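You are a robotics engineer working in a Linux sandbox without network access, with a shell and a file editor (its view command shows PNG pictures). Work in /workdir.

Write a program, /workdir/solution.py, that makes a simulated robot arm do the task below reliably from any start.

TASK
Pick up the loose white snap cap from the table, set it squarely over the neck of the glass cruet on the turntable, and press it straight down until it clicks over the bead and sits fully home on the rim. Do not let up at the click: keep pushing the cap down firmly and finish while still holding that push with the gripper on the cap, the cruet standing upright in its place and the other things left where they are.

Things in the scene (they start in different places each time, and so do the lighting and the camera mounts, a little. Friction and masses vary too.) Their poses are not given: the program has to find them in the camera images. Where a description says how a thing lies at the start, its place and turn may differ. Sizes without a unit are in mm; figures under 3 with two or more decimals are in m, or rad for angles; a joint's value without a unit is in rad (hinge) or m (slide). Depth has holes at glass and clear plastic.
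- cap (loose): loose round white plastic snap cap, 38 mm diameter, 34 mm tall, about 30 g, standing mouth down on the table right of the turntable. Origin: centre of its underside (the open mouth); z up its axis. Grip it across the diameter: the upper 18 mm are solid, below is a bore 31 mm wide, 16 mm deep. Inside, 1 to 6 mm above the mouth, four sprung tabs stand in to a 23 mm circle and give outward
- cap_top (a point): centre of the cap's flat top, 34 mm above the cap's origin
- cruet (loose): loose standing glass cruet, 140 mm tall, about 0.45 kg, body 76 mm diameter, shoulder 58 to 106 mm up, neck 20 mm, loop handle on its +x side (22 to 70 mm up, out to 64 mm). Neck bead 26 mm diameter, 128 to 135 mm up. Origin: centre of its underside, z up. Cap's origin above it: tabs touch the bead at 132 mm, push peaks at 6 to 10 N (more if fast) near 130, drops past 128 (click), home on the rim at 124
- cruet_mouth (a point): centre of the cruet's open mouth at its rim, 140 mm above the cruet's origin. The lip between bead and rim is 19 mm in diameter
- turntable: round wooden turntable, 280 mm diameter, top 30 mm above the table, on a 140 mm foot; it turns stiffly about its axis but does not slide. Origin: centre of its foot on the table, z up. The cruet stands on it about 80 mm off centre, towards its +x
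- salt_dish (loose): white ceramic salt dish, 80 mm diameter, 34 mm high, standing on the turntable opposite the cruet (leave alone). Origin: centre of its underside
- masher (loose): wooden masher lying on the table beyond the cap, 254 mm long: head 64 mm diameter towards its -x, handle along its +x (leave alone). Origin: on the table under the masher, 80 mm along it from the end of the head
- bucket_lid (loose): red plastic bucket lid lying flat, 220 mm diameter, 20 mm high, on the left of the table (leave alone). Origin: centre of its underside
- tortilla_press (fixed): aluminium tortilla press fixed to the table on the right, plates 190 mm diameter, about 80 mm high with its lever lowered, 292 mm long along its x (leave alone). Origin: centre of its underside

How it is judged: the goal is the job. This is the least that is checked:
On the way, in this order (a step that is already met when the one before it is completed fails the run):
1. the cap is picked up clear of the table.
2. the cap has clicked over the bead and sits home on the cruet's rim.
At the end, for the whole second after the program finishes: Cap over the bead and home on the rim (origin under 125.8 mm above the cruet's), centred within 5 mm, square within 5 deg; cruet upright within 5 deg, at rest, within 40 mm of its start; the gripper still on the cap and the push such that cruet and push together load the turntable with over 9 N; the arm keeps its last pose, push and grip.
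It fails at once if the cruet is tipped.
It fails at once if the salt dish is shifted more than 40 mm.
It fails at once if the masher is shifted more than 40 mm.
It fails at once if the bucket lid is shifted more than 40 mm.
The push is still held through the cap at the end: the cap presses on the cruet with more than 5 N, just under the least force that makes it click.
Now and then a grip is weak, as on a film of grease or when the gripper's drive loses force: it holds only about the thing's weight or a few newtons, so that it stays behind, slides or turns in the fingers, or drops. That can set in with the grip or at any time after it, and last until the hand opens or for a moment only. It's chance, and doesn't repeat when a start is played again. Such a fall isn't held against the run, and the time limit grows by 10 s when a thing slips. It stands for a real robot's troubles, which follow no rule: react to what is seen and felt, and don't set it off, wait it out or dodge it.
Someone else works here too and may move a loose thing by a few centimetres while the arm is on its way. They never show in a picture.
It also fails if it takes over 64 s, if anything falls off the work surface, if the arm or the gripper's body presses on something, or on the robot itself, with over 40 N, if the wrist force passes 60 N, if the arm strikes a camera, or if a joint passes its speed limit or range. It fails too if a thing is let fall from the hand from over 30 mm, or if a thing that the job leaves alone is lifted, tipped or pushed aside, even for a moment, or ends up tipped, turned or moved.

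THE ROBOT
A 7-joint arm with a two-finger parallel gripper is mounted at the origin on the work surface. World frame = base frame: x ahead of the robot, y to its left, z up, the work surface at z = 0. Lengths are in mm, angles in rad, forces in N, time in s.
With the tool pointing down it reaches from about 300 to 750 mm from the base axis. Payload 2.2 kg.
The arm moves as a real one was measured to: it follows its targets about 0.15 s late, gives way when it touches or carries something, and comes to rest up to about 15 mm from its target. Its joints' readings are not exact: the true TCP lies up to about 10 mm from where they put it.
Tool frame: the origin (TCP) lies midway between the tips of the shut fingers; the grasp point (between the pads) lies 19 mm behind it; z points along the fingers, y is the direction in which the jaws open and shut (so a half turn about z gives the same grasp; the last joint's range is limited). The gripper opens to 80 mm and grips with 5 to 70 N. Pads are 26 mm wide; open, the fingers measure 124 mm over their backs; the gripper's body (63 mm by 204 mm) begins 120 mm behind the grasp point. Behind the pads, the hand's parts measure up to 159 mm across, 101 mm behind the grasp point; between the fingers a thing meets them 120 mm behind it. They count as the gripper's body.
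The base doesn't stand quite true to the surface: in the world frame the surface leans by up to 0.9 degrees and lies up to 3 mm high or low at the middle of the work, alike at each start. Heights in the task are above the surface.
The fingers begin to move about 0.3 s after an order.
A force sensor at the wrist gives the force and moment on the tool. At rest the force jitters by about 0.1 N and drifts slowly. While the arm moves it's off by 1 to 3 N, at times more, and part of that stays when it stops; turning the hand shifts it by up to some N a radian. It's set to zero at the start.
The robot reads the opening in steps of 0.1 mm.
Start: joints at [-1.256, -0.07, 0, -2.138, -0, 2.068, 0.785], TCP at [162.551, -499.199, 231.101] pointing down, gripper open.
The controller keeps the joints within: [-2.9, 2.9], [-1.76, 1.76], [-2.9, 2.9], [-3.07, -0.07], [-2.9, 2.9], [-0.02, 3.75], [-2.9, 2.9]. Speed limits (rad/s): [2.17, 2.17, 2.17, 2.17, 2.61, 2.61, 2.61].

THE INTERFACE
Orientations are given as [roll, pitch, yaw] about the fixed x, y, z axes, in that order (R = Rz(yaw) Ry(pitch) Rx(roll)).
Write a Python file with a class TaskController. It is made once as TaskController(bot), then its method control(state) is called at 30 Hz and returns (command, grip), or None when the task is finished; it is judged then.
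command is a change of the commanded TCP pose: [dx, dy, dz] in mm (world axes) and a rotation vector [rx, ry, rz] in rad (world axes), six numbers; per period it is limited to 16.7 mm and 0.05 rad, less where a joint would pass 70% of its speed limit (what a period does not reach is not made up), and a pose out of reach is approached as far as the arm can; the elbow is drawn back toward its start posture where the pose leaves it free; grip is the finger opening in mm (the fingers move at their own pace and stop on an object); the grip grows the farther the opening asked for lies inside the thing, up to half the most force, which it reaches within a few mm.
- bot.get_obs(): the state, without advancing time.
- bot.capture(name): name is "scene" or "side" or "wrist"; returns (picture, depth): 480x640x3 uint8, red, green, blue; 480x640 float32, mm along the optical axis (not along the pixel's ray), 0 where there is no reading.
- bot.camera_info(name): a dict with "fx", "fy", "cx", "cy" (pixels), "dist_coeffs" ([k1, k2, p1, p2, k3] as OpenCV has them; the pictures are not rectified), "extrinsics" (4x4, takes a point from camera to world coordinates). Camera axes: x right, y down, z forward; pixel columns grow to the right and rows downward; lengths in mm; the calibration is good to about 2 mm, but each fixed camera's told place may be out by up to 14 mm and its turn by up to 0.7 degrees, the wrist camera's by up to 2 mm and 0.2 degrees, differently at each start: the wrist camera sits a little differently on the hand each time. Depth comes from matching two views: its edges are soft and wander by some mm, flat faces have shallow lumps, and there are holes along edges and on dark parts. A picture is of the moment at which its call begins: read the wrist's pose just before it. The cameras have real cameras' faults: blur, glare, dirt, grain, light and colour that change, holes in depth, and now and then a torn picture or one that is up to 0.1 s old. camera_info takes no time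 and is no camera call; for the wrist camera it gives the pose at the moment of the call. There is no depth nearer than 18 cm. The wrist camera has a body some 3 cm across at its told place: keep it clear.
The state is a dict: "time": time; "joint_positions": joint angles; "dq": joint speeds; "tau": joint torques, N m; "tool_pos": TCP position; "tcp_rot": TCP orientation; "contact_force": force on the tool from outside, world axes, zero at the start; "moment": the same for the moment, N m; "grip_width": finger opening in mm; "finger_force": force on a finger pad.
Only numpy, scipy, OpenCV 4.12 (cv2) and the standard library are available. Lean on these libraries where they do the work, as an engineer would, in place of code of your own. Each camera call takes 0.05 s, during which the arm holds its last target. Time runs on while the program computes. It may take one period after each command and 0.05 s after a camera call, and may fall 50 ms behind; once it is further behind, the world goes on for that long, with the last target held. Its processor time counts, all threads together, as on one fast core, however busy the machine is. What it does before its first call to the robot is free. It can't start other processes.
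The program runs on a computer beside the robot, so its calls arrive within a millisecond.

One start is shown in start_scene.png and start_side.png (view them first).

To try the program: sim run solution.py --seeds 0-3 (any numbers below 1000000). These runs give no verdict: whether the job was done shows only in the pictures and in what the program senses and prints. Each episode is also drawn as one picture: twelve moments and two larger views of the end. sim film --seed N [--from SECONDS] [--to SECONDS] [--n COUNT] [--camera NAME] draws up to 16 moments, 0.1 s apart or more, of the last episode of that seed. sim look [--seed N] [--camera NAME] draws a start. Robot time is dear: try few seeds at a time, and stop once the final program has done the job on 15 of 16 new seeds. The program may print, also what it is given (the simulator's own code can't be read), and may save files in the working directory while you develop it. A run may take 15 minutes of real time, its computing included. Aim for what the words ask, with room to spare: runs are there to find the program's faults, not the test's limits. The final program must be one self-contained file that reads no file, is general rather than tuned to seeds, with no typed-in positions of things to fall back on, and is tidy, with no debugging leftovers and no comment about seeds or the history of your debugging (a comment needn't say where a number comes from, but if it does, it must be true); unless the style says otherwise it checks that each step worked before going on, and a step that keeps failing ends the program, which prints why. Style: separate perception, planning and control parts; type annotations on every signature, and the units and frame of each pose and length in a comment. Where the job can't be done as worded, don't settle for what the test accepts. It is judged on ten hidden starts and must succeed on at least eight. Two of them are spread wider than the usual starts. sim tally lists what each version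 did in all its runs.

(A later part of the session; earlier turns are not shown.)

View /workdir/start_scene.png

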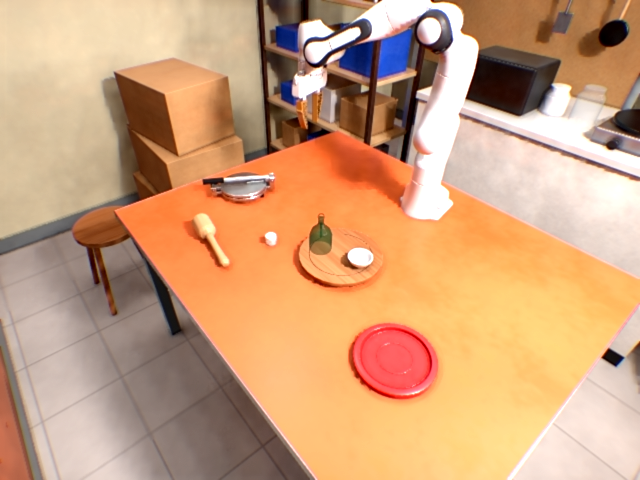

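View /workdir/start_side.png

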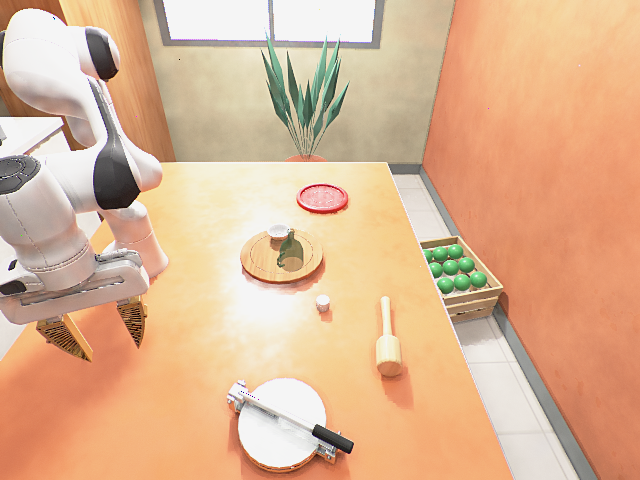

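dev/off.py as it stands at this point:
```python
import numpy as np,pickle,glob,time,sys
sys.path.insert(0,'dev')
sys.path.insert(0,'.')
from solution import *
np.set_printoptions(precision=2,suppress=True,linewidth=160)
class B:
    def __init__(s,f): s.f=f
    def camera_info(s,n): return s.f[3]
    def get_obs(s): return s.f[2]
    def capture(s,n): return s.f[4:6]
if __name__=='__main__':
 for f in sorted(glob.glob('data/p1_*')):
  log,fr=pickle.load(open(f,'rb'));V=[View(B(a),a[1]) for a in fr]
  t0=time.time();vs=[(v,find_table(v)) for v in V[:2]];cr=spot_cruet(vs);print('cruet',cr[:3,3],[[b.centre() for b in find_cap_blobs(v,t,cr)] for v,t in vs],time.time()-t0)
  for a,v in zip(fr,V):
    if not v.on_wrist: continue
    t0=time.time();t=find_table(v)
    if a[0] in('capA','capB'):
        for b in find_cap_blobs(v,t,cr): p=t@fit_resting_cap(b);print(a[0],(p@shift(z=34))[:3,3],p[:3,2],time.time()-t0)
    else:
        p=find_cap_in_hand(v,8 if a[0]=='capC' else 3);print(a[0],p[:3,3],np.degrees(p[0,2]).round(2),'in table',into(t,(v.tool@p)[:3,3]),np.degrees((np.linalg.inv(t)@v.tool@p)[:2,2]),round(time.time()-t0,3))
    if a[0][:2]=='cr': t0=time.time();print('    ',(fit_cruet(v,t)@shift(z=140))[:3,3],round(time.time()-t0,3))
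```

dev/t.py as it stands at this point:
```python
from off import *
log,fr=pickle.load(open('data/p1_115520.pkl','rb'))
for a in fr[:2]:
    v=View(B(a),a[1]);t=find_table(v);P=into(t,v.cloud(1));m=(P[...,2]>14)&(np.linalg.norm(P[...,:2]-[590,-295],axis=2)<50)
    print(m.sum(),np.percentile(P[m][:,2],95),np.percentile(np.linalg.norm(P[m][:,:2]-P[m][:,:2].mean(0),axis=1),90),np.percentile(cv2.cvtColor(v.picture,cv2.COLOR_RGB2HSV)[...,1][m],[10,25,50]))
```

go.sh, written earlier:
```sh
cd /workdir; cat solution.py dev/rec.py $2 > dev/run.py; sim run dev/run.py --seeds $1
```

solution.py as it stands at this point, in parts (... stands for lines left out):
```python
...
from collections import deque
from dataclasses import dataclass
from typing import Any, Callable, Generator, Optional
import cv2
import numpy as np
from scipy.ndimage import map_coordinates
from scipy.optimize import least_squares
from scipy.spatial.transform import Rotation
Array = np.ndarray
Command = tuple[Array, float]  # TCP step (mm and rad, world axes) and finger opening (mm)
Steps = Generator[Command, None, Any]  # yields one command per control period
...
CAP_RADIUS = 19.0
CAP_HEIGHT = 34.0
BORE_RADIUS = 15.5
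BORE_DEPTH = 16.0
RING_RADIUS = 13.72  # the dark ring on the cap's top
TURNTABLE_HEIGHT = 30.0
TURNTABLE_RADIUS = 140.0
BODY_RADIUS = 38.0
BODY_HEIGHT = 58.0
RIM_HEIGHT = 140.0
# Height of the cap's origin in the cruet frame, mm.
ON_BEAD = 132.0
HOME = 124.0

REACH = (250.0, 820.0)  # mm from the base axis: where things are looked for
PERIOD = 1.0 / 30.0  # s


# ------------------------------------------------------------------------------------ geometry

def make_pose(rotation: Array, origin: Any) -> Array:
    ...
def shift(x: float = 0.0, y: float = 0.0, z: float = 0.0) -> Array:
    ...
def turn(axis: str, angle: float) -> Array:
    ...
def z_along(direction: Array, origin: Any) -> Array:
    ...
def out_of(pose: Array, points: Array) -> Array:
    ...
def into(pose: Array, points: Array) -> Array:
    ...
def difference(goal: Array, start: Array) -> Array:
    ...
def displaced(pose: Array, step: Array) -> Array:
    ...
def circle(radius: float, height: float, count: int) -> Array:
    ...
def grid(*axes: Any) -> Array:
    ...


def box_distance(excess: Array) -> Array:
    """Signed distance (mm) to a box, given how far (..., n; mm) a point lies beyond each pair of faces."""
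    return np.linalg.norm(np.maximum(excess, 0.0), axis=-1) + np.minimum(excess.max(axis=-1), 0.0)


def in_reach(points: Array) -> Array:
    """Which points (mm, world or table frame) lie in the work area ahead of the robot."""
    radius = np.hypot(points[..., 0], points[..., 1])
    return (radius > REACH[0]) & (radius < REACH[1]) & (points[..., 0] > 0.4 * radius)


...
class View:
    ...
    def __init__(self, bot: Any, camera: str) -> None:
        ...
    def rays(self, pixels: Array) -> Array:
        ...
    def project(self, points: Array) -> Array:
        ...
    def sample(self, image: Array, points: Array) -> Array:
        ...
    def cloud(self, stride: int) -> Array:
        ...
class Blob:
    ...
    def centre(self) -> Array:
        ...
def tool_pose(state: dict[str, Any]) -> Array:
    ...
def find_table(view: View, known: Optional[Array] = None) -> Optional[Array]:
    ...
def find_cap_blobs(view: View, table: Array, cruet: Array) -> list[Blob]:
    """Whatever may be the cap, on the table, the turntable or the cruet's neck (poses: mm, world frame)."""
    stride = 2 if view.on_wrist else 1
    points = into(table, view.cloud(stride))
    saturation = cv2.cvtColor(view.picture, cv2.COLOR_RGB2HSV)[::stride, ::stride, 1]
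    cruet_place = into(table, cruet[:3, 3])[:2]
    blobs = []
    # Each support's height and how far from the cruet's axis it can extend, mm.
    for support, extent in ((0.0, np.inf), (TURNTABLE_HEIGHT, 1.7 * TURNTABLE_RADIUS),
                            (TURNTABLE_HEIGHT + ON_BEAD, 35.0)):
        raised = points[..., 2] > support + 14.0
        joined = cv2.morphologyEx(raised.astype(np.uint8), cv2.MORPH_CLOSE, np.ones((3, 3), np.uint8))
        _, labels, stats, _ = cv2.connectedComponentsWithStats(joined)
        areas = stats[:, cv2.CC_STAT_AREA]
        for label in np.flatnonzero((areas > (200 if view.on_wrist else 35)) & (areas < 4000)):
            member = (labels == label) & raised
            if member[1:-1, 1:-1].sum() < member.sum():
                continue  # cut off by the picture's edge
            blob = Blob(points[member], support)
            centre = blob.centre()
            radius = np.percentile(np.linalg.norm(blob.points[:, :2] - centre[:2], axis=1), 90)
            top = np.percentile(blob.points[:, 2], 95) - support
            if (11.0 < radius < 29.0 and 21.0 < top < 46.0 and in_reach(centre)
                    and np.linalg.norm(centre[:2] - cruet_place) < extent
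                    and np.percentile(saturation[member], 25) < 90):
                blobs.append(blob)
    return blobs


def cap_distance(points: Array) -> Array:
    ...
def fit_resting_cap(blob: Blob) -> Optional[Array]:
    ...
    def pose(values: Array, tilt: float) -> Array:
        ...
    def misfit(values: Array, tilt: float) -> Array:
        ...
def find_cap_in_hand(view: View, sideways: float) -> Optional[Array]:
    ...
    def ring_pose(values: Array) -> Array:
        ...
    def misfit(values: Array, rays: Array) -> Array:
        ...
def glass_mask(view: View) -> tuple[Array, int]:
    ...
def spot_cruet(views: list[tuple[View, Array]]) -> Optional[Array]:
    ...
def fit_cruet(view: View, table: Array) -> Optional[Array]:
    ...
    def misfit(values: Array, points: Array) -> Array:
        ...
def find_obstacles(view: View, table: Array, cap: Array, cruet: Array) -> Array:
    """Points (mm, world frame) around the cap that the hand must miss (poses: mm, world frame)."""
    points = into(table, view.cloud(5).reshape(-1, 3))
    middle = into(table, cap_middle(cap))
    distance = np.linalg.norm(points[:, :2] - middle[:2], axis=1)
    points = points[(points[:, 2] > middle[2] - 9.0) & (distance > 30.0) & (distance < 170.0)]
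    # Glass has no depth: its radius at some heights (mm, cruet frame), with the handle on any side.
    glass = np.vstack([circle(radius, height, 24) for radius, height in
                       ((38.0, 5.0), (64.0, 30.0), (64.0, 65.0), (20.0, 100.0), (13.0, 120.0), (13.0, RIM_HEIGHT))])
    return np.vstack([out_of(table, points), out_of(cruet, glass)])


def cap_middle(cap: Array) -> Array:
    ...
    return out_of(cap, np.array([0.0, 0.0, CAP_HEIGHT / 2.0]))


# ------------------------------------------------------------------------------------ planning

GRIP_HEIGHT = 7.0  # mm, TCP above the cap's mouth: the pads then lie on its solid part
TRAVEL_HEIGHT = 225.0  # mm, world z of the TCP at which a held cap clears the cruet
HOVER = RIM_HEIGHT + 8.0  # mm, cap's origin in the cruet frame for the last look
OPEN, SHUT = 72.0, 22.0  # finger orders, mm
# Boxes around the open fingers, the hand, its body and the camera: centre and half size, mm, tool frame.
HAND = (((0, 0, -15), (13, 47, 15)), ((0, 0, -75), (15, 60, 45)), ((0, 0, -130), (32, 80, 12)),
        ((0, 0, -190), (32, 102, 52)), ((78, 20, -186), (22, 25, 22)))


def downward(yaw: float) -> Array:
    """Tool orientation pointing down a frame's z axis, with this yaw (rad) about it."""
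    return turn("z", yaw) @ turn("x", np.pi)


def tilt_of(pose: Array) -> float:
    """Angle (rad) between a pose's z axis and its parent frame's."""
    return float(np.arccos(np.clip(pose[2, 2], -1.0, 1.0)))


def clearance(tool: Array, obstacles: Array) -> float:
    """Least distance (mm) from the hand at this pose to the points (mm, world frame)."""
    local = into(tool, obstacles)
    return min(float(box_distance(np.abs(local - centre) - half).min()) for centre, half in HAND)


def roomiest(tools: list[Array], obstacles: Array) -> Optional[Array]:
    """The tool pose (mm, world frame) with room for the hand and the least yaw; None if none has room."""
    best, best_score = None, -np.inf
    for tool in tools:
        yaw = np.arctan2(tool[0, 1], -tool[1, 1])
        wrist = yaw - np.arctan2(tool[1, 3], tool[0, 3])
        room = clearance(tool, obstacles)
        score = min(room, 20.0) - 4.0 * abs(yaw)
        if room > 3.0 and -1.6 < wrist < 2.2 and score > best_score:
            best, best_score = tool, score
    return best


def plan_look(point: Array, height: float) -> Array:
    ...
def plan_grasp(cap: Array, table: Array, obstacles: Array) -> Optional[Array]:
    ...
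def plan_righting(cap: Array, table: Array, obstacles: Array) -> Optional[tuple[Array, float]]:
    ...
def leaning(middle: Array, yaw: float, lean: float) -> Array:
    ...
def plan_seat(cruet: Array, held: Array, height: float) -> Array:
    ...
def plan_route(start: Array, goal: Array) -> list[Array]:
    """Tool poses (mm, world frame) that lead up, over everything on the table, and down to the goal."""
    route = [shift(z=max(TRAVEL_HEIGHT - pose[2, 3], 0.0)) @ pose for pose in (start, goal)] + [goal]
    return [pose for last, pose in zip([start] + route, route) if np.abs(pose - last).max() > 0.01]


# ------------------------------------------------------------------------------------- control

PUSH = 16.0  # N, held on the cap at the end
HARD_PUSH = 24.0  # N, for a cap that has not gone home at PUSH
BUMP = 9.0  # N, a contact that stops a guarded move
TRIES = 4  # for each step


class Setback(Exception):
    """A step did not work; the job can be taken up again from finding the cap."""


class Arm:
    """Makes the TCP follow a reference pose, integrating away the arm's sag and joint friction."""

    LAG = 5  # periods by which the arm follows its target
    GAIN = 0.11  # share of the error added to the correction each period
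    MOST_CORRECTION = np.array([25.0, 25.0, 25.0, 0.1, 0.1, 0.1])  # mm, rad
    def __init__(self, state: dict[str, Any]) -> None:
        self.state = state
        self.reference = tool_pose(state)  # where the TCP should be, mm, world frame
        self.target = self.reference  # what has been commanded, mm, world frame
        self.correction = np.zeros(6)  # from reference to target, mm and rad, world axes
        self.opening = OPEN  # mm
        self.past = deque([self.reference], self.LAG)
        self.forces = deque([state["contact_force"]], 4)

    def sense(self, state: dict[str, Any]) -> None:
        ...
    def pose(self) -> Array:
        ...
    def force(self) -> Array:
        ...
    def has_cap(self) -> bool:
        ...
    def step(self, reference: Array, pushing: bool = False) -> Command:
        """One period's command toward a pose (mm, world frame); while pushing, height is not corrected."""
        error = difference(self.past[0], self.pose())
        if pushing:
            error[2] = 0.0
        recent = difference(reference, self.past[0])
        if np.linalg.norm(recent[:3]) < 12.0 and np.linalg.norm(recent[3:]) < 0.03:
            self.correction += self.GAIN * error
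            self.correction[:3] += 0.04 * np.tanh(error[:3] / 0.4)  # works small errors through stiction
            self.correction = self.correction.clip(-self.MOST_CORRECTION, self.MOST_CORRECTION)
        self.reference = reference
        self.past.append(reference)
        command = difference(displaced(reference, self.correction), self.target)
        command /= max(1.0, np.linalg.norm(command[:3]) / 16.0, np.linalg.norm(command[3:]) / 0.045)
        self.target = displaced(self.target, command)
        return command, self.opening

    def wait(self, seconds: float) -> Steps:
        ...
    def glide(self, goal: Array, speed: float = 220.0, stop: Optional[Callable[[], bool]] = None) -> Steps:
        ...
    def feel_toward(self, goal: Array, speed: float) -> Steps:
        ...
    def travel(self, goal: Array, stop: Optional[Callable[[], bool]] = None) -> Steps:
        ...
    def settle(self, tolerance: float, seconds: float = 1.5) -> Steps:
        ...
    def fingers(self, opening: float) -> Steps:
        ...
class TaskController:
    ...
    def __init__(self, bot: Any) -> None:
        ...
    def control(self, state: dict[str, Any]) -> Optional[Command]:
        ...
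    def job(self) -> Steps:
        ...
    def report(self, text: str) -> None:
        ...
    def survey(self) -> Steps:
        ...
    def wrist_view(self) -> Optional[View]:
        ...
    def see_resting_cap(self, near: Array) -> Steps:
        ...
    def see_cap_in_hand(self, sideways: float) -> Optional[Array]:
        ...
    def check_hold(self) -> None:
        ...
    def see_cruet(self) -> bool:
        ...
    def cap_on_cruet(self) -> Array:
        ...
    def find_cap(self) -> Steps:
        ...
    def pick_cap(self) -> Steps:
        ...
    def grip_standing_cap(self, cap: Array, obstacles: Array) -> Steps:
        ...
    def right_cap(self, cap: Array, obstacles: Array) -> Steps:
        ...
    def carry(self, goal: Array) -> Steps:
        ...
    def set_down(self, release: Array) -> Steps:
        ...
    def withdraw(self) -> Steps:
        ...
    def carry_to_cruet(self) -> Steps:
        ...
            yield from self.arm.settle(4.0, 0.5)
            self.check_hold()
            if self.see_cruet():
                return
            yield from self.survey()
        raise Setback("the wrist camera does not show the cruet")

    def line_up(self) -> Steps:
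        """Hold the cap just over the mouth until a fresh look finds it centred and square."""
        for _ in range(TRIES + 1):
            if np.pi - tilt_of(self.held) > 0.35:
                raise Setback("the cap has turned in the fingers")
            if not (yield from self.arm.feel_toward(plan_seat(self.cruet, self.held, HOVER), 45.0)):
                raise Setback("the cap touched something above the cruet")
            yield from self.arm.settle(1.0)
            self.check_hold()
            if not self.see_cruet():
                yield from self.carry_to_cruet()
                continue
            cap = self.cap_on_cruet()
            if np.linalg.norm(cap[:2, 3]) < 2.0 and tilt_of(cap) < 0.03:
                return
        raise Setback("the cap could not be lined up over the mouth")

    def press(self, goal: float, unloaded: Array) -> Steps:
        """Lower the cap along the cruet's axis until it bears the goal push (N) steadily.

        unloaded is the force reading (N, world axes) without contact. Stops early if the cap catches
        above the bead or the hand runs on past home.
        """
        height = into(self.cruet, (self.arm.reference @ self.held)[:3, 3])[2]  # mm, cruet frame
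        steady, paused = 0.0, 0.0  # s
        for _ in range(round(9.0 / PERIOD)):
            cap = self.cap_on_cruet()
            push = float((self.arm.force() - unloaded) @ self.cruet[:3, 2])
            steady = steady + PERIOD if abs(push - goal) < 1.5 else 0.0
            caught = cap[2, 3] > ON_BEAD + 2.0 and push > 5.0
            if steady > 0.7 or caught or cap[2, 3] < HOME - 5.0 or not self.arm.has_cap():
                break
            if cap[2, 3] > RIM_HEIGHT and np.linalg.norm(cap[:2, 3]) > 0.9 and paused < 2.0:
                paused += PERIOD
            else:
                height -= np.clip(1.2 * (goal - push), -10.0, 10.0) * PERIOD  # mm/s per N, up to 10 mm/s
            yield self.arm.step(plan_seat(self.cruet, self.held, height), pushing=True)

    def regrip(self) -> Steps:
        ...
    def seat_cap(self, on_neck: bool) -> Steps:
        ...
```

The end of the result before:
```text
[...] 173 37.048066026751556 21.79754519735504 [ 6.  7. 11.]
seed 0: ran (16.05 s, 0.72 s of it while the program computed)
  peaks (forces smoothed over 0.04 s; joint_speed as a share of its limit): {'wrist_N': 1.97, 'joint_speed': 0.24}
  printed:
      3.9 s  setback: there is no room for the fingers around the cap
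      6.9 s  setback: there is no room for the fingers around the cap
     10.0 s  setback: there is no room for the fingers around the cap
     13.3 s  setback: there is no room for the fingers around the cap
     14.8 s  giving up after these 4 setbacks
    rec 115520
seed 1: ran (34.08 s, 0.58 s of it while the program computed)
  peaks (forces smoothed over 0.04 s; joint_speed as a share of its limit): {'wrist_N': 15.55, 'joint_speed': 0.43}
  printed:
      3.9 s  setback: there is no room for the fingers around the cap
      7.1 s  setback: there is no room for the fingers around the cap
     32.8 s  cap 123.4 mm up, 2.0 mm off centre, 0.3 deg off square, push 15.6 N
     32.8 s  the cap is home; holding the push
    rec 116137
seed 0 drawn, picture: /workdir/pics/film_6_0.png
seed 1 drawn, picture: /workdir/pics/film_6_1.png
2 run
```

```bash
cd /workdir; cat > dev/t.py <<'E'
from off import *
log,fr=pickle.load(open('data/r_115520.pkl','rb'));cr=log[-1][3]
for a in fr:
    if a[1]!='wrist':continue
    v=View(B(a),a[1]);t=find_table(v);cap=t@fit_resting_cap(find_cap_blobs(v,t,cr)[0]);o=find_obstacles(v,t,cap,cr)
    l=into(cap,o);print(cap[:3,3],l[np.linalg.norm(l[:,:2],axis=1)<60],[round(clearance(make_pose(t[:3,:3],cap[:3,3])@shift(z=7)@downward(y),o),1) for y in np.linspace(-1.5,1.5,7)])
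print(downward(.3))
E
python3 dev/t.py
cat > dev/tr.py <<'E'
from off import *
log,fr=pickle.load(open('data/r_%s.pkl'%sys.argv[1],'rb'))
for st,ref,co,cr,held in log[::int(sys.argv[4]) if len(sys.argv)>4 else 4]:
    if float(sys.argv[2])<st['time']<float(sys.argv[3]):
        c=np.linalg.inv(cr)@tool_pose(st)@held;r=np.linalg.inv(cr)@ref@held
        print('%.2f'%st['time'],'cap',c[:3,3],'ref',r[:3,3].round(1),'tilt %.1f'%np.degrees(tilt_of(c)),'F',st['contact_force'].round(1),'co',co[:3].round(1),'%.1f %.0f'%(st['grip_width'],st['finger_force']),held[:3,3].round(1))
E
python3 dev/tr.py 116137 19 34
```

```text
[ 599.34 -301.59    2.79] [[-50.72   7.41 123.44]
 [-46.72   6.53 128.52]
 [-49.47   4.45 119.79]
 [  9.   -42.01 128.82]
 [  9.87 -44.56 125.32]
 [-49.6    9.33 134.29]
 [-49.46   7.89 131.81]
 [-48.41   6.57 131.03]
 [-45.78   5.52 133.4 ]
 [-48.88   3.36 124.19]
 [  8.68 -41.65 134.21]
 [  9.81 -43.51 132.54]
 [ 10.92 -45.49 130.64]
 [-51.28  10.72 139.1 ]
 [-50.9    9.38 137.24]
 [-50.27   8.04 135.78]
 [-46.68   5.71 137.28]
 [-47.3    4.09 133.31]
 [  9.95 -46.35 132.56]
 [ 12.79 -49.   132.26]
 [-48.12   2.79 134.58]
 [-54.5   -0.24 119.2 ]
 [ 12.52 -48.05 138.44]
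 [-53.83   8.02 139.72]
 [-48.35   1.63 136.94]
 [-51.29  -0.65 128.52]
 [-49.25   0.35 138.01]
 [-50.47  -1.55 133.01]
 [-50.09  -0.92 139.16]
 [-51.71  -2.95 133.5 ]
 [-51.14  -2.24 139.9 ]
 [-52.48  -4.22 134.85]
 [-52.69  -3.69 139.75]
 [-53.71  -5.61 135.34]
 [-54.01  -5.08 140.02]
 [-55.58  -7.2  134.69]
 [-55.55  -6.54 139.91]
 [-57.36  -8.77 134.25]
 [-57.32  -8.07 139.44]
 [-58.98 -10.3  134.11]
 [-57.67  -9.17 141.38]
 [-58.29 -10.35 142.83]] [0.5, -10.6, -10.6, -6.9, -11.9, -11.9, 1.0]
[ 598.73 -301.54    2.79] [[ 40.9  -17.06 131.26]
 [ 39.74 -15.64 130.93]
 [ 41.26 -14.07 125.22]
 [-10.03  38.93 127.62]
 [ -8.89  44.16 116.1 ]
 [ 42.33 -18.63 136.6 ]
 [ 41.7  -17.24 135.35]
 [ 41.41 -15.82 133.4 ]
 [ 39.14 -14.47 135.24]
 [ 40.68 -12.89 129.66]
 [-10.08  38.19 134.32]
 [-10.84  40.37 131.94]
 [-11.98  42.07 131.07]
 [ 45.15 -20.13 139.06]
 [ 44.06 -18.77 138.7 ]
 [ 43.05 -17.4  138.21]
 [ 40.17 -14.68 138.76]
 [ 39.74 -13.27 137.14]
 [ 41.64 -11.63 130.99]
 [-11.    42.75 133.28]
 [-11.99  48.42 125.48]
 [ 44.27 -17.56 141.15]
 [ 41.67 -11.98 136.52]
 [ 43.59 -10.29 130.4 ]
 [-13.59  44.52 139.79]
 [ 42.79 -10.75 137.42]
 [ 44.54  -9.04 131.73]
 [ 43.54  -9.56 138.97]
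 [ 45.67  -7.78 132.7 ]
 [ 44.34  -8.38 140.4 ]
 [ 46.53  -6.56 134.15]
 [ 46.32  -7.07 139.73]
 [ 48.21  -5.24 134.11]
 [ 47.58  -5.83 140.35]
 [ 49.45  -3.98 134.86]
 [ 48.77  -4.61 141.09]
 [ 51.34  -2.61 134.48]
 [ 51.    -3.23 140.09]
 [ 53.61  -1.17 133.5 ]
 [ 51.98  -2.04 141.17]
 [ 54.69   0.07 134.54]
 [ 54.08  -0.66 140.44]
 [ 56.07   1.37 135.06]
 [ 54.29   0.39 142.74]
 [ 54.29   1.37 145.31]
 [ 58.35   3.16 141.59]] [1.3, -9.3, -10.9, -11.9, -11.9, -11.7, 1.2]
[ 598.76 -301.45    2.76] [[  6.97 -46.12 127.54]
 [  7.56 -44.22 127.54]
 [ 28.02  25.65 130.7 ]
 [ 31.85  27.27 122.4 ]
 [  4.76 -48.4  136.54]
 [  5.95 -47.65 134.22]
 [  7.22 -46.98 131.65]
 [  6.79 -43.52 135.29]
 [  8.31 -43.15 131.9 ]
 [ 28.96  25.18 133.31]
 [ 29.59  27.   133.16]
 [ 30.36  28.81 132.67]
 [ 43.77  30.35 101.33]
 [  3.88 -52.62 140.5 ]
 [  4.26 -50.53 141.16]
 [  5.29 -49.62 139.38]
 [  6.22 -48.48 138.03]
 [  7.06 -44.44 138.99]
 [  8.21 -43.57 136.93]
 [ 10.96 -45.01 129.42]
 [ 28.67  24.85 138.82]
 [ 31.7   28.28 134.18]
 [ 33.13  31.91 133.49]
 [ 10.22 -44.52 136.53]
 [ 13.52 -46.67 127.46]
 [  7.66 -51.62 142.08]
 [ 11.89 -44.96 137.28]
 [ 14.36 -45.84 131.18]
 [ 12.98 -44.6  139.79]
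 [ 15.98 -46.15 132.28]
 [ 14.66 -45.07 140.44]
 [ 17.54 -46.4  133.5 ]
 [ 15.93 -45.01 142.23]
 [ 19.12 -46.69 134.62]
 [ 17.69 -45.61 142.6 ]
 [ 20.46 -46.67 136.41]
 [ 19.98 -46.91 141.49]
 [ 22.51 -47.59 136.15]
 [ 21.8  -47.57 141.76]
 [ 24.58 -48.5  135.93]
 [ 24.04 -48.75 140.94]
 [ 26.74 -49.52 135.48]
 [ 25.8  -49.32 141.4 ]
 [ 29.18 -50.83 134.44]
 [ 26.9  -49.09 143.48]
 [ 29.1  -50.2  142.87]] [-1.2, -10.2, -10.2, -11.5, -11.9, -11.7, 1.6]
[ 599.12 -300.95    2.74] [[ 22.23  41.85 128.79]
 [ 20.63  40.91 128.5 ]
 [ 19.12  40.82 126.48]
 [-41.13   0.12 127.49]
 [ 24.04  43.19 133.85]
 [ 22.56  42.79 132.58]
 [ 20.97  41.78 132.48]
 [ 19.29  39.92 134.03]
 [ 18.04  42.16 127.48]
 [-40.67   0.22 133.27]
 [-43.17   0.02 130.13]
 [-44.59  -1.19 130.7 ]
 [ 25.82  44.76 138.1 ]
 [ 24.31  43.96 137.67]
 [ 22.87  43.62 136.38]
 [ 19.67  40.94 137.5 ]
 [ 18.32  41.82 133.8 ]
 [ 17.26  46.74 122.15]
 [-42.87   0.33 135.06]
 [-45.22  -0.01 132.5 ]
 [-47.48  -2.85 135.25]
 [-51.95  -1.67 126.64]
 [ 23.19  44.63 139.66]
 [ 17.27  43.01 134.95]
 [ 16.12  47.58 124.2 ]
 [-47.44  -2.2  138.88]
 [ 16.18  43.48 137.4 ]
 [ 14.89  46.8  129.23]
 [ 15.19  45.12 137.65]
 [ 13.8   47.44 131.47]
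 [ 14.17  46.33 138.68]
 [ 12.71  47.74 134.25]
 [ 13.16  47.58 139.62]
 [ 11.69  49.48 134.43]
 [ 12.16  48.77 140.65]
 [ 10.67  51.53 134.05]
 [ 11.17  50.53 140.69]
 [  9.65  53.49 133.88]
 [ 10.19  53.17 139.3 ]
 [  8.61  55.64 133.4 ]
 [  9.18  53.96 140.98]
 [  7.58  56.5  135.09]
 [  8.18  55.28 141.77]
 [  6.54  58.26 135.27]
 [  7.18  57.03 141.88]
 [  6.19  58.16 142.97]] [0.1, -10.2, -10.2, -9.0, -11.6, -11.6, 2.1]
[[ 0.96  0.3   0.    0.  ]
 [ 0.3  -0.96 -0.    0.  ]
 [ 0.    0.   -1.    0.  ]
 [ 0.    0.    0.    1.  ]]
19.05 cap [ -20.95 -138.88  198.63] ref [ -28.2 -111.4  201.6] tilt 0.6 F [-0.   0.1 -0.6] co [-1.8 -2.   0.4] 34.9 35 [-0.7 -0.8  5.2]
19.18 cap [ -20.65 -119.06  198.55] ref [-28.1 -91.2 201.5] tilt 0.5 F [-0.9 -0.6 -0.6] co [-1.8 -2.   0.4] 34.9 35 [-0.7 -0.8  5.2]
19.32 cap [-21.04 -98.57 198.91] ref [-27.9 -71.4 201.3] tilt 0.4 F [ 0.8 -0.8 -0.3] co [-1.8 -2.   0.4] 34.9 35 [-0.7 -0.8  5.2]
19.45 cap [-21.48 -78.29 199.14] ref [-27.8 -52.8 201.2] tilt 0.3 F [ 0.5 -0.2  0.1] co [-1.8 -2.   0.4] 34.9 35 [-0.7 -0.8  5.2]
19.58 cap [-21.71 -59.07 199.07] ref [-27.6 -36.3 201.1] tilt 0.3 F [ 0.2  0.  -0.5] co [-1.8 -2.   0.4] 34.9 35 [-0.7 -0.8  5.2]
19.72 cap [-21.68 -41.84 198.95] ref [-27.5 -22.5 201. ] tilt 0.3 F [-0.3  0.3  0.2] co [-1.8 -2.   0.4] 34.9 35 [-0.7 -0.8  5.2]
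19.85 cap [-21.52 -27.18 198.84] ref [-27.4 -11.7 201. ] tilt 0.2 F [ 0.3  0.7 -0.6] co [-1.8 -2.   0.4] 34.9 35 [-0.7 -0.8  5.2]
19.98 cap [-21.5  -15.64 198.77] ref [-27.3  -4.3 200.9] tilt 0.2 F [-0.7  0.9 -0.1] co [-1.8 -2.   0.4] 34.9 35 [-0.7 -0.8  5.2]
20.12 cap [-21.62  -7.46 198.76] ref [-27.3   0.  200.9] tilt 0.2 F [-0.2  1.5 -0.2] co [-1.8 -2.   0.4] 34.9 35 [-0.7 -0.8  5.2]
20.25 cap [-21.77  -2.39 198.72] ref [-27.3   1.8 200.9] tilt 0.2 F [ 0.6  1.3 -0.2] co [-3.1 -1.6  1. ] 34.9 35 [-0.7 -0.8  5.2]
20.38 cap [-21.91   0.31 198.75] ref [-27.3   2.1 200.9] tilt 0.2 F [ 0.9  0.7 -0.1] co [-5.6 -0.8  2.2] 34.9 35 [-0.7 -0.8  5.2]
20.52 cap [-23.3    1.93 199.31] ref [-27.3   2.1 200.9] tilt 0.2 F [ 0.5  0.9 -0.1] co [-7.8 -0.4  3.2] 34.9 35 [-0.7 -0.8  5.2]
20.65 cap [-26.34   2.9  200.68] ref [-27.3   2.1 200.9] tilt 0.3 F [ 0.3  0.9 -0.4] co [-9.  -0.7  3.7] 34.9 35 [-0.7 -0.8  5.2]
20.78 cap [-29.52   2.8  202.17] ref [-27.3   2.1 200.9] tilt 0.4 F [0.2 0.7 0.1] co [-8.4 -1.3  3.2] 34.9 35 [-0.7 -0.8  5.2]
20.92 cap [-30.13   8.2  187.36] ref [-25.8   8.5 185.5] tilt 1.1 F [-0.   0.7 -0.4] co [-6.6 -1.4  2.3] 34.9 35 [-0.4 -0.9  4.8]
21.15 cap [-31.     7.27 186.67] ref [-25.    8.2 184.3] tilt 1.1 F [ 0.4  0.8 -0.4] co [-4.2 -0.7  1.6] 34.9 35 [-0.4 -0.9  4.8]
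21.28 cap [-31.04   7.44 186.63] ref [-21.9   7.2 179.8] tilt 1.2 F [ 0.6  0.9 -0.2] co [-1.7 -0.1  0.8] 34.9 35 [-0.4 -0.9  4.8]
21.42 cap [-30.33   7.26 185.3 ] ref [-16.7   5.5 172.3] tilt 1.1 F [0.  1.1 0.7] co [ 1.5  0.2 -0.7] 34.9 35 [-0.4 -0.9  4.8]
21.55 cap [-24.92   6.47 178.57] ref [-10.6   3.5 163.4] tilt 0.7 F [-0.4  1.4  0.7] co [ 2.4  0.2 -1.2] 34.9 35 [-0.4 -0.9  4.8]
21.68 cap [-18.21   4.97 166.16] ref [ -5.    1.6 155.3] tilt 0.5 F [1.  0.8 0.4] co [ 2.4  0.2 -1.2] 34.9 35 [-0.4 -0.9  4.8]
21.82 cap [-12.89   3.47 154.65] ref [ -1.4   0.4 150. ] tilt 0.5 F [ 0.3  1.  -0.2] co [ 5.3 -0.5 -0.3] 34.9 35 [-0.4 -0.9  4.8]
21.95 cap [ -7.04   2.   148.94] ref [ -0.1   0.  148.1] tilt 0.4 F [ 0.4  0.9 -0.8] co [ 8.1 -1.2  1. ] 34.9 35 [-0.4 -0.9  4.8]
22.08 cap [ -1.16   0.86 148.04] ref [  0.   0. 148.] tilt 0.4 F [ 0.7  0.9 -0.3] co [ 9.4 -1.8  1.6] 34.9 35 [-0.4 -0.9  4.8]
22.22 cap [  3.03   0.36 148.69] ref [  0.   0. 148.] tilt 0.5 F [0.6 1.  0.1] co [ 8.5 -2.2  1.3] 34.9 35 [-0.4 -0.9  4.8]
22.35 cap [  4.13   0.13 148.74] ref [  0.   0. 148.] tilt 0.5 F [0.2 0.8 0.1] co [ 6.6 -2.3  0.7] 34.9 35 [-0.4 -0.9  4.8]
22.48 cap [  4.06  -0.04 148.49] ref [  0.   0. 148.] tilt 0.5 F [ 0.3  0.9 -0. ] co [ 4.7 -2.3  0.3] 34.9 35 [-0.4 -0.9  4.8]
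22.62 cap [  4.02  -0.16 148.29] ref [  0.   0. 148.] tilt 0.5 F [ 0.3  1.  -0. ] co [ 2.8 -2.3 -0. ] 34.9 35 [-0.4 -0.9  4.8]
22.75 cap [  3.97  -0.21 148.12] ref [  0.   0. 148.] tilt 0.4 F [ 0.3  0.9 -0.1] co [ 0.9 -2.1 -0.2] 34.9 35 [-0.4 -0.9  4.8]
22.88 cap [  3.95  -0.16 148.04] ref [  0.   0. 148.] tilt 0.4 F [ 0.3  1.1 -0.1] co [-1.  -2.  -0.3] 34.9 35 [-0.4 -0.9  4.8]
23.02 cap [  3.72  -0.15 147.82] ref [  0.   0. 148.] tilt 0.4 F [0.4 1.1 0. ] co [-2.8 -1.8 -0.3] 34.9 35 [-0.4 -0.9  4.8]
23.15 cap [  2.99  -0.23 147.08] ref [  0.   0. 148.] tilt 0.3 F [ 0.1  0.9 -0. ] co [-4.4 -1.7  0.1] 34.9 35 [-0.4 -0.9  4.8]
23.28 cap [  2.19  -0.3  146.56] ref [  0.   0. 148.] tilt 0.2 F [0.1 1.2 0.1] co [-5.7 -1.5  0.8] 34.9 35 [-0.4 -0.9  4.8]
23.42 cap [  1.44  -0.39 146.35] ref [  0.   0. 148.] tilt 0.2 F [ 0.4  1.  -0.1] co [-6.6 -1.2  1.6] 34.9 35 [-0.4 -0.9  4.8]
23.55 cap [  2.12  -1.62 146.7 ] ref [  1.   -0.9 148.4] tilt 0.3 F [0.4 1.  0. ] co [-7.3 -0.9  2.5] 34.9 35 [-0.5 -0.9  4.8]
23.78 cap [  1.76  -1.56 146.9 ] ref [  0.  -0. 148.] tilt 0.3 F [ 0.5  0.9 -0.1] co [-7.7 -0.6  3.4] 34.9 35 [-0.5 -0.9  4.8]
23.92 cap [  1.44  -0.8  147.51] ref [  0.  -0. 148.] tilt 0.3 F [ 0.3  0.8 -0.2] co [-8.4 -0.1  3.9] 34.9 35 [-0.5 -0.9  4.8]
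24.05 cap [  0.81  -0.43 148.36] ref [  0.  -0. 148.] tilt 0.3 F [ 0.3  1.1 -0.1] co [-9.1  0.2  3.9] 34.9 35 [-0.5 -0.9  4.8]
24.18 cap [ -0.37  -0.71 148.76] ref [  0.  -0. 148.] tilt 0.3 F [0.2 0.9 0.2] co [-9.1  0.6  3.4] 34.9 35 [-0.5 -0.9  4.8]
24.32 cap [ -1.54  -1.04 148.6 ] ref [  0.  -0. 148.] tilt 0.4 F [ 0.3  0.5 -0.1] co [-8.5  1.2  3. ] 34.9 35 [-0.5 -0.9  4.8]
24.45 cap [ -2.02  -1.04 148.24] ref [  0.  -0. 148.] tilt 0.4 F [ 0.3  1.  -0. ] co [-7.5  1.8  2.7] 34.9 35 [-0.5 -0.9  4.8]
24.58 cap [ -2.07  -0.99 148.19] ref [  0.  -0. 148.] tilt 0.4 F [ 0.4  1.  -0.3] co [-6.4  2.4  2.6] 34.9 35 [-0.5 -0.9  4.8]
24.72 cap [ -2.05  -0.97 148.19] ref [  0.  -0. 148.] tilt 0.4 F [ 0.4  1.1 -0.1] co [-5.4  3.   2.5] 34.9 35 [-0.5 -0.9  4.8]
24.85 cap [ -2.06  -0.76 148.19] ref [  0.  -0. 148.] tilt 0.4 F [ 0.6  0.8 -0.1] co [-4.3  3.5  2.4] 34.9 35 [-0.5 -0.9  4.8]
24.98 cap [ -2.08  -0.31 148.19] ref [  0.  -0. 148.] tilt 0.3 F [ 0.4  0.9 -0.4] co [-3.2  3.8  2.2] 34.9 35 [-0.5 -0.9  4.8]
25.12 cap [ -2.09   0.08 148.17] ref [  0.  -0. 148.] tilt 0.3 F [ 0.5  0.8 -0.1] co [-2.2  3.9  2.1] 34.9 35 [-0.5 -0.9  4.8]
25.25 cap [ -2.56   0.34 147.89] ref [ -0.3   0.1 147.8] tilt 0.3 F [ 0.5  1.  -0.1] co [-1.1  3.7  2. ] 34.9 35 [-0.6 -0.9  4.9]
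25.48 cap [ -2.54   0.18 147.92] ref [ -0.  -0. 148.] tilt 0.3 F [ 0.4  0.9 -0.2] co [-0.   3.7  1.9] 34.9 35 [-0.6 -0.9  4.9]
25.62 cap [ -2.52  -0.02 147.92] ref [ -0.  -0. 148.] tilt 0.3 F [ 0.5  1.  -0.2] co [1.2 3.6 2. ] 34.9 35 [-0.6 -0.9  4.9]
25.75 cap [ -2.54  -0.07 147.89] ref [ -0.  -0. 148.] tilt 0.3 F [ 0.5  1.  -0.1] co [2.5 3.7 2.1] 34.9 35 [-0.6 -0.9  4.9]
25.88 cap [ -2.53   0.   147.89] ref [ -0.  -0. 148.] tilt 0.3 F [ 0.5  1.  -0.2] co [3.7 3.8 2.2] 34.9 35 [-0.6 -0.9  4.9]
26.02 cap [ -1.97   0.1  148.05] ref [ -0.  -0. 148.] tilt 0.2 F [ 0.4  0.9 -0.2] co [4.9 3.7 2.3] 34.9 35 [-0.6 -0.9  4.9]
26.15 cap [ -1.11   0.08 148.29] ref [ -0.  -0. 148.] tilt 0.1 F [ 0.4  0.8 -0.4] co [5.6 3.6 2.1] 34.9 35 [-0.6 -0.9  4.9]
26.28 cap [ -0.54  -0.05 148.42] ref [ -0.  -0. 148.] tilt 0.0 F [ 0.4  0.9 -0.3] co [6.1 3.6 1.8] 34.9 35 [-0.6 -0.9  4.9]
26.42 cap [ -0.26  -0.13 148.52] ref [ -0.  -0. 148.] tilt 0.1 F [ 0.2  0.8 -0.3] co [6.4 3.7 1.5] 34.9 35 [-0.6 -0.9  4.9]
26.65 cap [ -0.33   0.01 148.47] ref [ -0.   -0.  146.6] tilt 0.0 F [ 0.3  0.8 -0.1] co [6.6 3.7 1.5] 34.9 35 [-0.7 -0.9  5. ]
26.78 cap [ -0.07   0.01 148.52] ref [ -0.   -0.  145.3] tilt 0.0 F [ 0.3  1.  -0.1] co [6.7 3.7 1.5] 34.9 35 [-0.7 -0.9  5. ]
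26.92 cap [  0.04  -0.01 147.84] ref [ -0.  -0. 144.] tilt 0.0 F [0.2 0.9 0.1] co [6.8 3.7 1.5] 34.9 35 [-0.7 -0.9  5. ]
27.05 cap [  0.27  -0.02 146.32] ref [ -0.   -0.  142.6] tilt 0.0 F [0.2 1.1 0.1] co [6.6 3.7 1.5] 34.9 35 [-0.7 -0.9  5. ]
27.18 cap [  0.51   0.   144.8 ] ref [ -0.   -0.  141.3] tilt 0.1 F [ 0.2  0.8 -0.2] co [6.4 3.7 1.5] 34.9 35 [-0.7 -0.9  5. ]
27.32 cap [  0.74   0.03 143.64] ref [  0.  -0. 140.] tilt 0.1 F [ 0.4  0.8 -0. ] co [5.9 3.7 1.5] 34.9 35 [-0.7 -0.9  5. ]
27.45 cap [  0.92   0.05 142.66] ref [  0.  -0. 139.] tilt 0.1 F [ 0.4  1.  -0.4] co [5.4 3.7 1.5] 34.9 35 [-0.7 -0.9  5. ]
27.58 cap [  1.1    0.05 141.7 ] ref [  0.  -0. 139.] tilt 0.1 F [ 0.2  1.  -0.2] co [4.8 3.6 1.5] 34.9 35 [-0.7 -0.9  5. ]
27.72 cap [  1.14   0.04 141.3 ] ref [  0.  -0. 139.] tilt 0.1 F [ 0.2  0.9 -0.1] co [4.2 3.6 1.5] 34.9 35 [-0.7 -0.9  5. ]
27.85 cap [  1.1    0.03 141.05] ref [  0.  -0. 139.] tilt 0.1 F [ 0.2  1.  -0. ] co [3.5 3.5 1.5] 34.9 35 [-0.7 -0.9  5. ]
27.98 cap [  0.93   0.   140.51] ref [  0.  -0. 139.] tilt 0.1 F [ 0.4  0.9 -0.1] co [2.9 3.5 1.5] 34.9 35 [-0.7 -0.9  5. ]
28.12 cap [  0.78   0.02 140.  ] ref [ -0.   -0.  137.6] tilt 0.1 F [0.5 0.9 0.1] co [2.4 3.5 1.5] 34.9 35 [-0.7 -0.9  5. ]
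28.25 cap [  0.5    0.06 139.07] ref [  0.    0.  136.3] tilt 0.1 F [ 0.4  0.7 -0.1] co [2.  3.5 1.5] 34.9 35 [-0.7 -0.9  5. ]
28.38 cap [ -0.02   0.02 137.58] ref [  0.  -0. 135.] tilt 0.1 F [ 0.5  0.5 -0.1] co [1.9 3.5 1.5] 34.9 35 [-0.7 -0.9  5. ]
28.52 cap [ -0.41  -0.03 136.23] ref [  0.    0.  133.6] tilt 0.0 F [0.6 0.6 0.2] co [2.1 3.5 1.5] 34.9 35 [-0.7 -0.9  5. ]
28.65 cap [ -0.58  -0.02 135.23] ref [ -0.   -0.  132.3] tilt 0.0 F [0.2 0.6 0. ] co [2.5 3.5 1.5] 34.9 35 [-0.7 -0.9  5. ]
28.78 cap [ -0.73  -0.04 134.41] ref [ -0.   0. 131.] tilt 0.1 F [ 0.6  0.9 -0.1] co [3.  3.5 1.5] 34.9 35 [-0.7 -0.9  5. ]
28.92 cap [ -0.87   0.   133.73] ref [ -0.   -0.  129.6] tilt 0.1 F [ 0.3  0.8 -0.1] co [3.5 3.5 1.5] 34.9 35 [-0.7 -0.9  5. ]
29.05 cap [ -0.9    0.   132.95] ref [  0.    0.  128.3] tilt 0.1 F [ 0.6  1.  -0.2] co [4.1 3.5 1.5] 34.9 35 [-0.7 -0.9  5. ]
29.18 cap [ -0.16   0.   131.93] ref [ -0.  -0. 127.] tilt 0.2 F [0.5 1.2 0.7] co [4.4 3.5 1.5] 34.9 35 [-0.7 -0.9  5. ]
29.32 cap [  0.54   0.24 131.25] ref [ -0.   -0.  125.6] tilt 0.3 F [0.3 1.  2.2] co [4.3 3.4 1.5] 34.9 35 [-0.7 -0.9  5. ]
29.45 cap [  0.52   0.2  131.2 ] ref [ -0.   -0.  124.3] tilt 0.3 F [0.2 1.1 2.8] co [4.  3.2 1.5] 34.9 35 [-0.7 -0.9  5. ]
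29.58 cap [  0.43   0.16 130.97] ref [  0.  -0. 123.] tilt 0.3 F [0.3 1.1 3.9] co [3.7 3.  1.5] 34.9 35 [-0.7 -0.9  5. ]
29.72 cap [  0.39   0.13 130.8 ] ref [ -0.    0.  121.6] tilt 0.2 F [0.4 1.3 5. ] co [3.5 2.9 1.5] 34.9 35 [-0.7 -0.9  5. ]
29.85 cap [  0.38   0.1  130.59] ref [  0.   -0.  120.3] tilt 0.2 F [0.5 1.3 5.9] co [3.3 2.8 1.5] 34.9 35 [-0.7 -0.9  5. ]
29.98 cap [  0.38   0.09 130.31] ref [  0.   0. 119.] tilt 0.2 F [0.4 1.3 6.6] co [3.2 2.7 1.5] 34.9 35 [-0.7 -0.9  5. ]
30.12 cap [  0.37   0.09 130.01] ref [  0.   -0.  117.6] tilt 0.2 F [0.2 1.3 7.7] co [3.  2.6 1.5] 34.9 35 [-0.7 -0.9  5. ]
30.25 cap [  0.36   0.07 129.51] ref [ -0.   -0.  116.3] tilt 0.2 F [0.2 1.5 8.2] co [2.9 2.5 1.5] 34.9 35 [-0.7 -0.9  5. ]
30.38 cap [  0.27   0.09 128.54] ref [ -0.   -0.  115.1] tilt 0.1 F [0.4 1.6 7.4] co [2.8 2.4 1.5] 34.9 35 [-0.7 -0.9  5. ]
30.52 cap [ -1.4   -0.04 122.72] ref [ -0.    0.  113.8] tilt 0.4 F [-1.3  1.7 17.6] co [3.2 2.4 1.5] 34.9 35 [-0.7 -0.9  5. ]
30.65 cap [  0.25   0.06 123.06] ref [  0.   -0.  112.6] tilt 0.2 F [-1.1  1.3  8. ] co [3.1 2.3 1.5] 34.9 35 [-0.7 -0.9  5. ]
30.78 cap [  0.25   0.07 123.05] ref [  0.   -0.  111.3] tilt 0.2 F [-1.1  1.4  7.7] co [3.1 2.2 1.5] 34.9 35 [-0.7 -0.9  5. ]
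30.92 cap [  0.19   0.08 123.  ] ref [  0.   0. 110.] tilt 0.2 F [-1.   1.1  8.5] co [3.  2.2 1.5] 34.9 35 [-0.7 -0.9  5. ]
31.05 cap [  0.19   0.07 122.9 ] ref [  0.    0.  108.9] tilt 0.2 F [-1.4  1.3  9.7] co [3.  2.1 1.5] 34.9 35 [-0.7 -0.9  5. ]
31.18 cap [  0.42   0.08 122.83] ref [ -0.  -0. 108.] tilt 0.2 F [-1.7  1.3 11.4] co [2.9 2.  1.5] 34.9 35 [-0.7 -0.9  5. ]
31.32 cap [  0.68   0.1  122.77] ref [ -0.   -0.  107.4] tilt 0.1 F [-2.   1.3 12.6] co [2.7 1.9 1.5] 34.9 35 [-0.7 -0.9  5. ]
31.45 cap [  1.05   0.05 122.72] ref [ -0.   -0.  106.9] tilt 0.0 F [-2.3  1.1 13.5] co [2.3 1.8 1.5] 34.9 35 [-0.7 -0.9  5. ]
31.58 cap [  1.33   0.07 122.65] ref [ -0.   -0.  106.6] tilt 0.1 F [-2.   1.1 14. ] co [1.7 1.7 1.5] 34.9 35 [-0.7 -0.9  5. ]
31.72 cap [  1.49   0.04 122.61] ref [  0.    0.  106.4] tilt 0.1 F [-2.2  1.1 14.6] co [1.  1.6 1.5] 34.9 35 [-0.7 -0.9  5. ]
31.85 cap [  1.5    0.03 122.59] ref [ -0.   -0.  106.2] tilt 0.1 F [-2.1  1.3 15. ] co [0.3 1.6 1.5] 34.9 35 [-0.7 -0.9  5. ]
31.98 cap [  1.46   0.05 122.55] ref [  0.   -0.  106.1] tilt 0.1 F [-1.9  1.2 15.5] co [-0.4  1.5  1.5] 34.9 35 [-0.7 -0.9  5. ]
32.12 cap [  1.36   0.06 122.55] ref [ -0.   -0.  106.1] tilt 0.1 F [-1.9  1.2 15.4] co [-1.   1.4  1.5] 34.9 35 [-0.7 -0.9  5. ]
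32.25 cap [  1.2    0.04 122.54] ref [  0.   0. 106.] tilt 0.1 F [-1.7  1.1 15.4] co [-1.6  1.3  1.5] 34.9 35 [-0.7 -0.9  5. ]
32.38 cap [  1.09   0.02 122.54] ref [ -0.   0. 106.] tilt 0.1 F [-1.3  1.2 15.3] co [-2.1  1.2  1.5] 34.9 35 [-0.7 -0.9  5. ]
32.52 cap [  1.     0.06 122.53] ref [ -0.   0. 106.] tilt 0.1 F [-1.2  1.3 15.3] co [-2.1  1.2  1.5] 34.9 35 [-0.7 -0.9  5. ]
32.75 cap [  1.82  -0.71 123.37] ref [  0.8  -0.8 106.8] tilt 0.3 F [-1.3  1.1 15.3] co [-2.1  1.2  1.5] 34.9 35 [-0.6 -0.9  4.7]
```

```bash
cd /workdir; cat > dev/ed.py <<'E'
def edit(*pairs):
    s=open('/workdir/solution.py').read()
    for a,b in pairs:
        if isinstance(a,tuple):
            i=s.index(a[0]);j=s.index(a[1],i);s=s[:i]+b+s[j:]
        else:
            assert s.count(a)==1,(s.count(a),a);s=s.replace(a,b)
    open('/workdir/solution.py','w').write(s)
E
cat > dev/t.py <<'E'
from ed import edit
edit(("11.0 < radius < 29.0","11.0 < radius < 36.0"),
(("# Boxes around the open fingers","\n\ndef downward"),""),
("REACH = (250.0",'''# Boxes around the open fingers, the hand, its body and the camera: centre and half size, mm, tool frame.
HAND = (((0, 0, -15), (13, 47, 15)), ((0, 0, -75), (15, 60, 45)), ((0, 0, -130), (32, 80, 12)),
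        ((0, 0, -190), (32, 102, 52)), ((78, 20, -186), (22, 25, 22)))

REACH = (250.0'''),
("def in_reach(",'''def hand_distance(tool: Array, points: Array) -> Array:
    """Distance (mm) of each point from the hand at this tool pose (both mm, world frame)."""
    local = into(tool, points)
    return np.min([box_distance(np.abs(local - centre) - half) for centre, half in HAND], axis=0)


def in_reach('''),
(("def clearance(","def roomiest"),""),
("room = clearance(tool, obstacles)","room = hand_distance(tool, obstacles).min()"),
("    points = into(table, view.cloud(5).reshape(-1, 3))\n",'''    cloud = view.cloud(5)
    fingers = cv2.dilate((hand_distance(view.tool, cloud) < 12.0).astype(np.uint8), np.ones((5, 5), np.uint8))
    points = into(table, cloud[fingers == 0])
'''),
("    GAIN = 0.11  # share of the error added to the correction each period\n",
 "    INTEGRAL_GAIN = 0.11  # share of the error added to the correction each period\n    PROPORTIONAL_GAIN = 0.7\n"),
("        self.correction = np.zeros(6)  # from reference to target, mm and rad, world axes\n",
 "        # The integral and the proportional part of the way from reference to target, mm and rad, world axes.\n        self.correction, self.nudge = np.zeros(6), np.zeros(6)\n"),
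(("        if np.linalg.norm(recent[:3]) < 12.0","        self.reference = reference"),'''        if np.linalg.norm(recent[:3]) > 12.0 or np.linalg.norm(recent[3:]) > 0.03:
            error[:] = 0.0  # at speed the error is mostly lag
        self.nudge += 0.6 * (self.PROPORTIONAL_GAIN * error - self.nudge)
        self.correction += self.INTEGRAL_GAIN * error / max(1.0, np.linalg.norm(error[:3]) / 3.0)
        self.correction[:3] += 0.04 * np.tanh(error[:3] / 0.4)  # works small errors through stiction
        self.correction = self.correction.clip(-self.MOST_CORRECTION, self.MOST_CORRECTION)
'''),
("displaced(reference, self.correction)","displaced(reference, self.correction + self.nudge)"),
("HOVER = RIM_HEIGHT + 8.0  # mm, cap's origin in the cruet frame for the last look\n",
 "# Heights of the cap's origin in the cruet frame, mm: where the straight descent begins, and the last look.\nAPPROACH, HOVER = RIM_HEIGHT + 28.0, RIM_HEIGHT + 10.0\n"),
(("    def line_up(","    def press("),'''    def line_up(self) -> Steps:
        """Bring the cap just over the mouth until a fresh look finds it centred and square.

        It always arrives from straight above, so that joint friction already acts as it will in the press.
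        """
        for _ in range(TRIES):
            for height, speed in ((APPROACH, 45.0), (HOVER, 14.0)):
                if np.pi - tilt_of(self.held) > 0.35:
                    raise Setback("the cap has turned in the fingers")
                if not (yield from self.arm.feel_toward(plan_seat(self.cruet, self.held, height), speed)):
                    raise Setback("the cap touched something above the cruet")
                yield from self.arm.settle(1.5, 0.4)
                self.check_hold()
                if not self.see_cruet():
                    yield from self.carry_to_cruet()
                    break
            cap = self.cap_on_cruet()
            if cap[2, 3] < HOVER + 4.0 and np.linalg.norm(cap[:2, 3]) < 1.8 and tilt_of(cap) < 0.03:
                return
        raise Setback("the cap could not be lined up over the mouth")

'''))
E
python3 dev/t.py; bash dev/go.sh 2-5
```

```text
seed 2: ran (32.26 s, 0.34 s of it while the program computed)
  peaks (forces smoothed over 0.04 s; joint_speed as a share of its limit): {'wrist_N': 15.42, 'joint_speed': 0.3}; upsets: ['cap was moved 19 mm at 3.1 s']
  printed:
     24.1 s  cap 122.8 mm up, 1.9 mm off centre, 0.5 deg off square, push 8.3 N
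     24.1 s  the cap slipped in the fingers: gripping it again
     31.0 s  cap 122.6 mm up, 0.6 mm off centre, 0.2 deg off square, push 15.4 N
     31.0 s  the cap is home; holding the push
    rec 117190
seed 3: ran (26.2 s, 0.3 s of it while the program computed)
  peaks (forces smoothed over 0.04 s; joint_speed as a share of its limit): {'wrist_N': 25.62, 'joint_speed': 0.29}; upsets: ['cap was moved 25 mm at 1.6 s']
  printed:
     21.3 s  cap 125.7 mm up, 3.6 mm off centre, 0.5 deg off square, push 15.6 N
     23.7 s  cap 125.4 mm up, 2.7 mm off centre, 0.7 deg off square, push 25.7 N
     24.9 s  cap 125.2 mm up, 1.8 mm off centre, 0.4 deg off square, push 23.3 N
     24.9 s  the cap is home; holding the push
    rec 117373
seed 4: stopped at 35.71 s: the program stopped with an error, or used up its computing time (35.71 s, 0.82 s of it while the program computed)
  peaks (forces smoothed over 0.04 s; joint_speed as a share of its limit): {'wrist_N': 32.64, 'joint_speed': 0.33}
  printed:
    Traceback (most recent call last):
      File "/workdir/dev/run.py", line 902, in control
        s.saved=True;print('rec',s.id);pickle.dump((s.log,s.bot.fr),open('/workdir/data/r_%d.pkl'%s.id,'wb'))
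                                       ~~~~~~~~~~~^^^^^^^^^^^^^^^^^^^^^^^^^^^^^^^^^^^^^^^^^^^^^^^^^^^^^^^^^^^
    OSError: [Errno 27] File too large
     22.8 s  cap 125.9 mm up, 3.9 mm off centre, 0.3 deg off square, push 15.8 N
     24.8 s  cap 125.5 mm up, 2.1 mm off centre, 0.4 deg off square, push 22.7 N
     25.9 s  cap 125.6 mm up, 2.3 mm off centre, 0.4 deg off square, push 23.8 N
     26.9 s  cap 125.5 mm up, 1.8 mm off centre, 0.5 deg off square, push 24.3 N
     28.0 s  cap 125.7 mm up, 1.3 mm off centre, 0.6 deg off square, push 24.5 N
     28.4 s  setback: the cap would not go home
     31.6 s  setback: there is no room for the fingers around the cap
     33.7 s  setback: there is no room for the fingers around the cap
     34.9 s  setback: there is no room for the fingers around the cap
     35.7 s  giving up after these 4 setbacks
    rec 117046
seed 5: stopped at 62.13 s: the program stopped with an error, or used up its computing time (62.13 s, 0.6 s of it while the program computed)
  peaks (forces smoothed over 0.04 s; joint_speed as a share of its limit): {'wrist_N': 11.07, 'joint_speed': 0.36}
  printed:
    Traceback (most recent call last):
      File "/workdir/dev/run.py", line 902, in control
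        s.saved=True;print('rec',s.id);pickle.dump((s.log,s.bot.fr),open('/workdir/data/r_%d.pkl'%s.id,'wb'))
                                       ~~~~~~~~~~~^^^^^^^^^^^^^^^^^^^^^^^^^^^^^^^^^^^^^^^^^^^^^^^^^^^^^^^^^^^
    OSError: [Errno 27] File too large
     18.2 s  cap 134.3 mm up, 1.8 mm off centre, 0.4 deg off square, push 6.3 N
     18.2 s  the cap caught on the neck: lifting it to line up again
     24.1 s  cap 134.4 mm up, 1.9 mm off centre, 0.7 deg off square, push 6.2 N
     24.1 s  the cap caught on the neck: lifting it to line up again
     29.8 s  cap 134.3 mm up, 1.9 mm off centre, 0.3 deg off square, push 5.9 N
     29.8 s  the cap caught on the neck: lifting it to line up again
     35.6 s  cap 134.3 mm up, 2.1 mm off centre, 0.7 deg off square, push 6.3 N
     35.6 s  the cap caught on the neck: lifting it to line up again
     41.2 s  cap 134.5 mm up, 1.9 mm off centre, 0.5 deg off square, push 6.3 N
     41.2 s  the cap caught on the neck: lifting it to line up again
     41.9 s  setback: the cap would not go home
    rec 116531
seed 2 drawn, picture: /workdir/pics/film_10_2.png
seed 3 drawn, picture: /workdir/pics/film_10_3.png
seed 4 drawn, picture: /workdir/pics/film_10_4.png
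seed 5 drawn, picture: /workdir/pics/film_10_5.png
4 run
```

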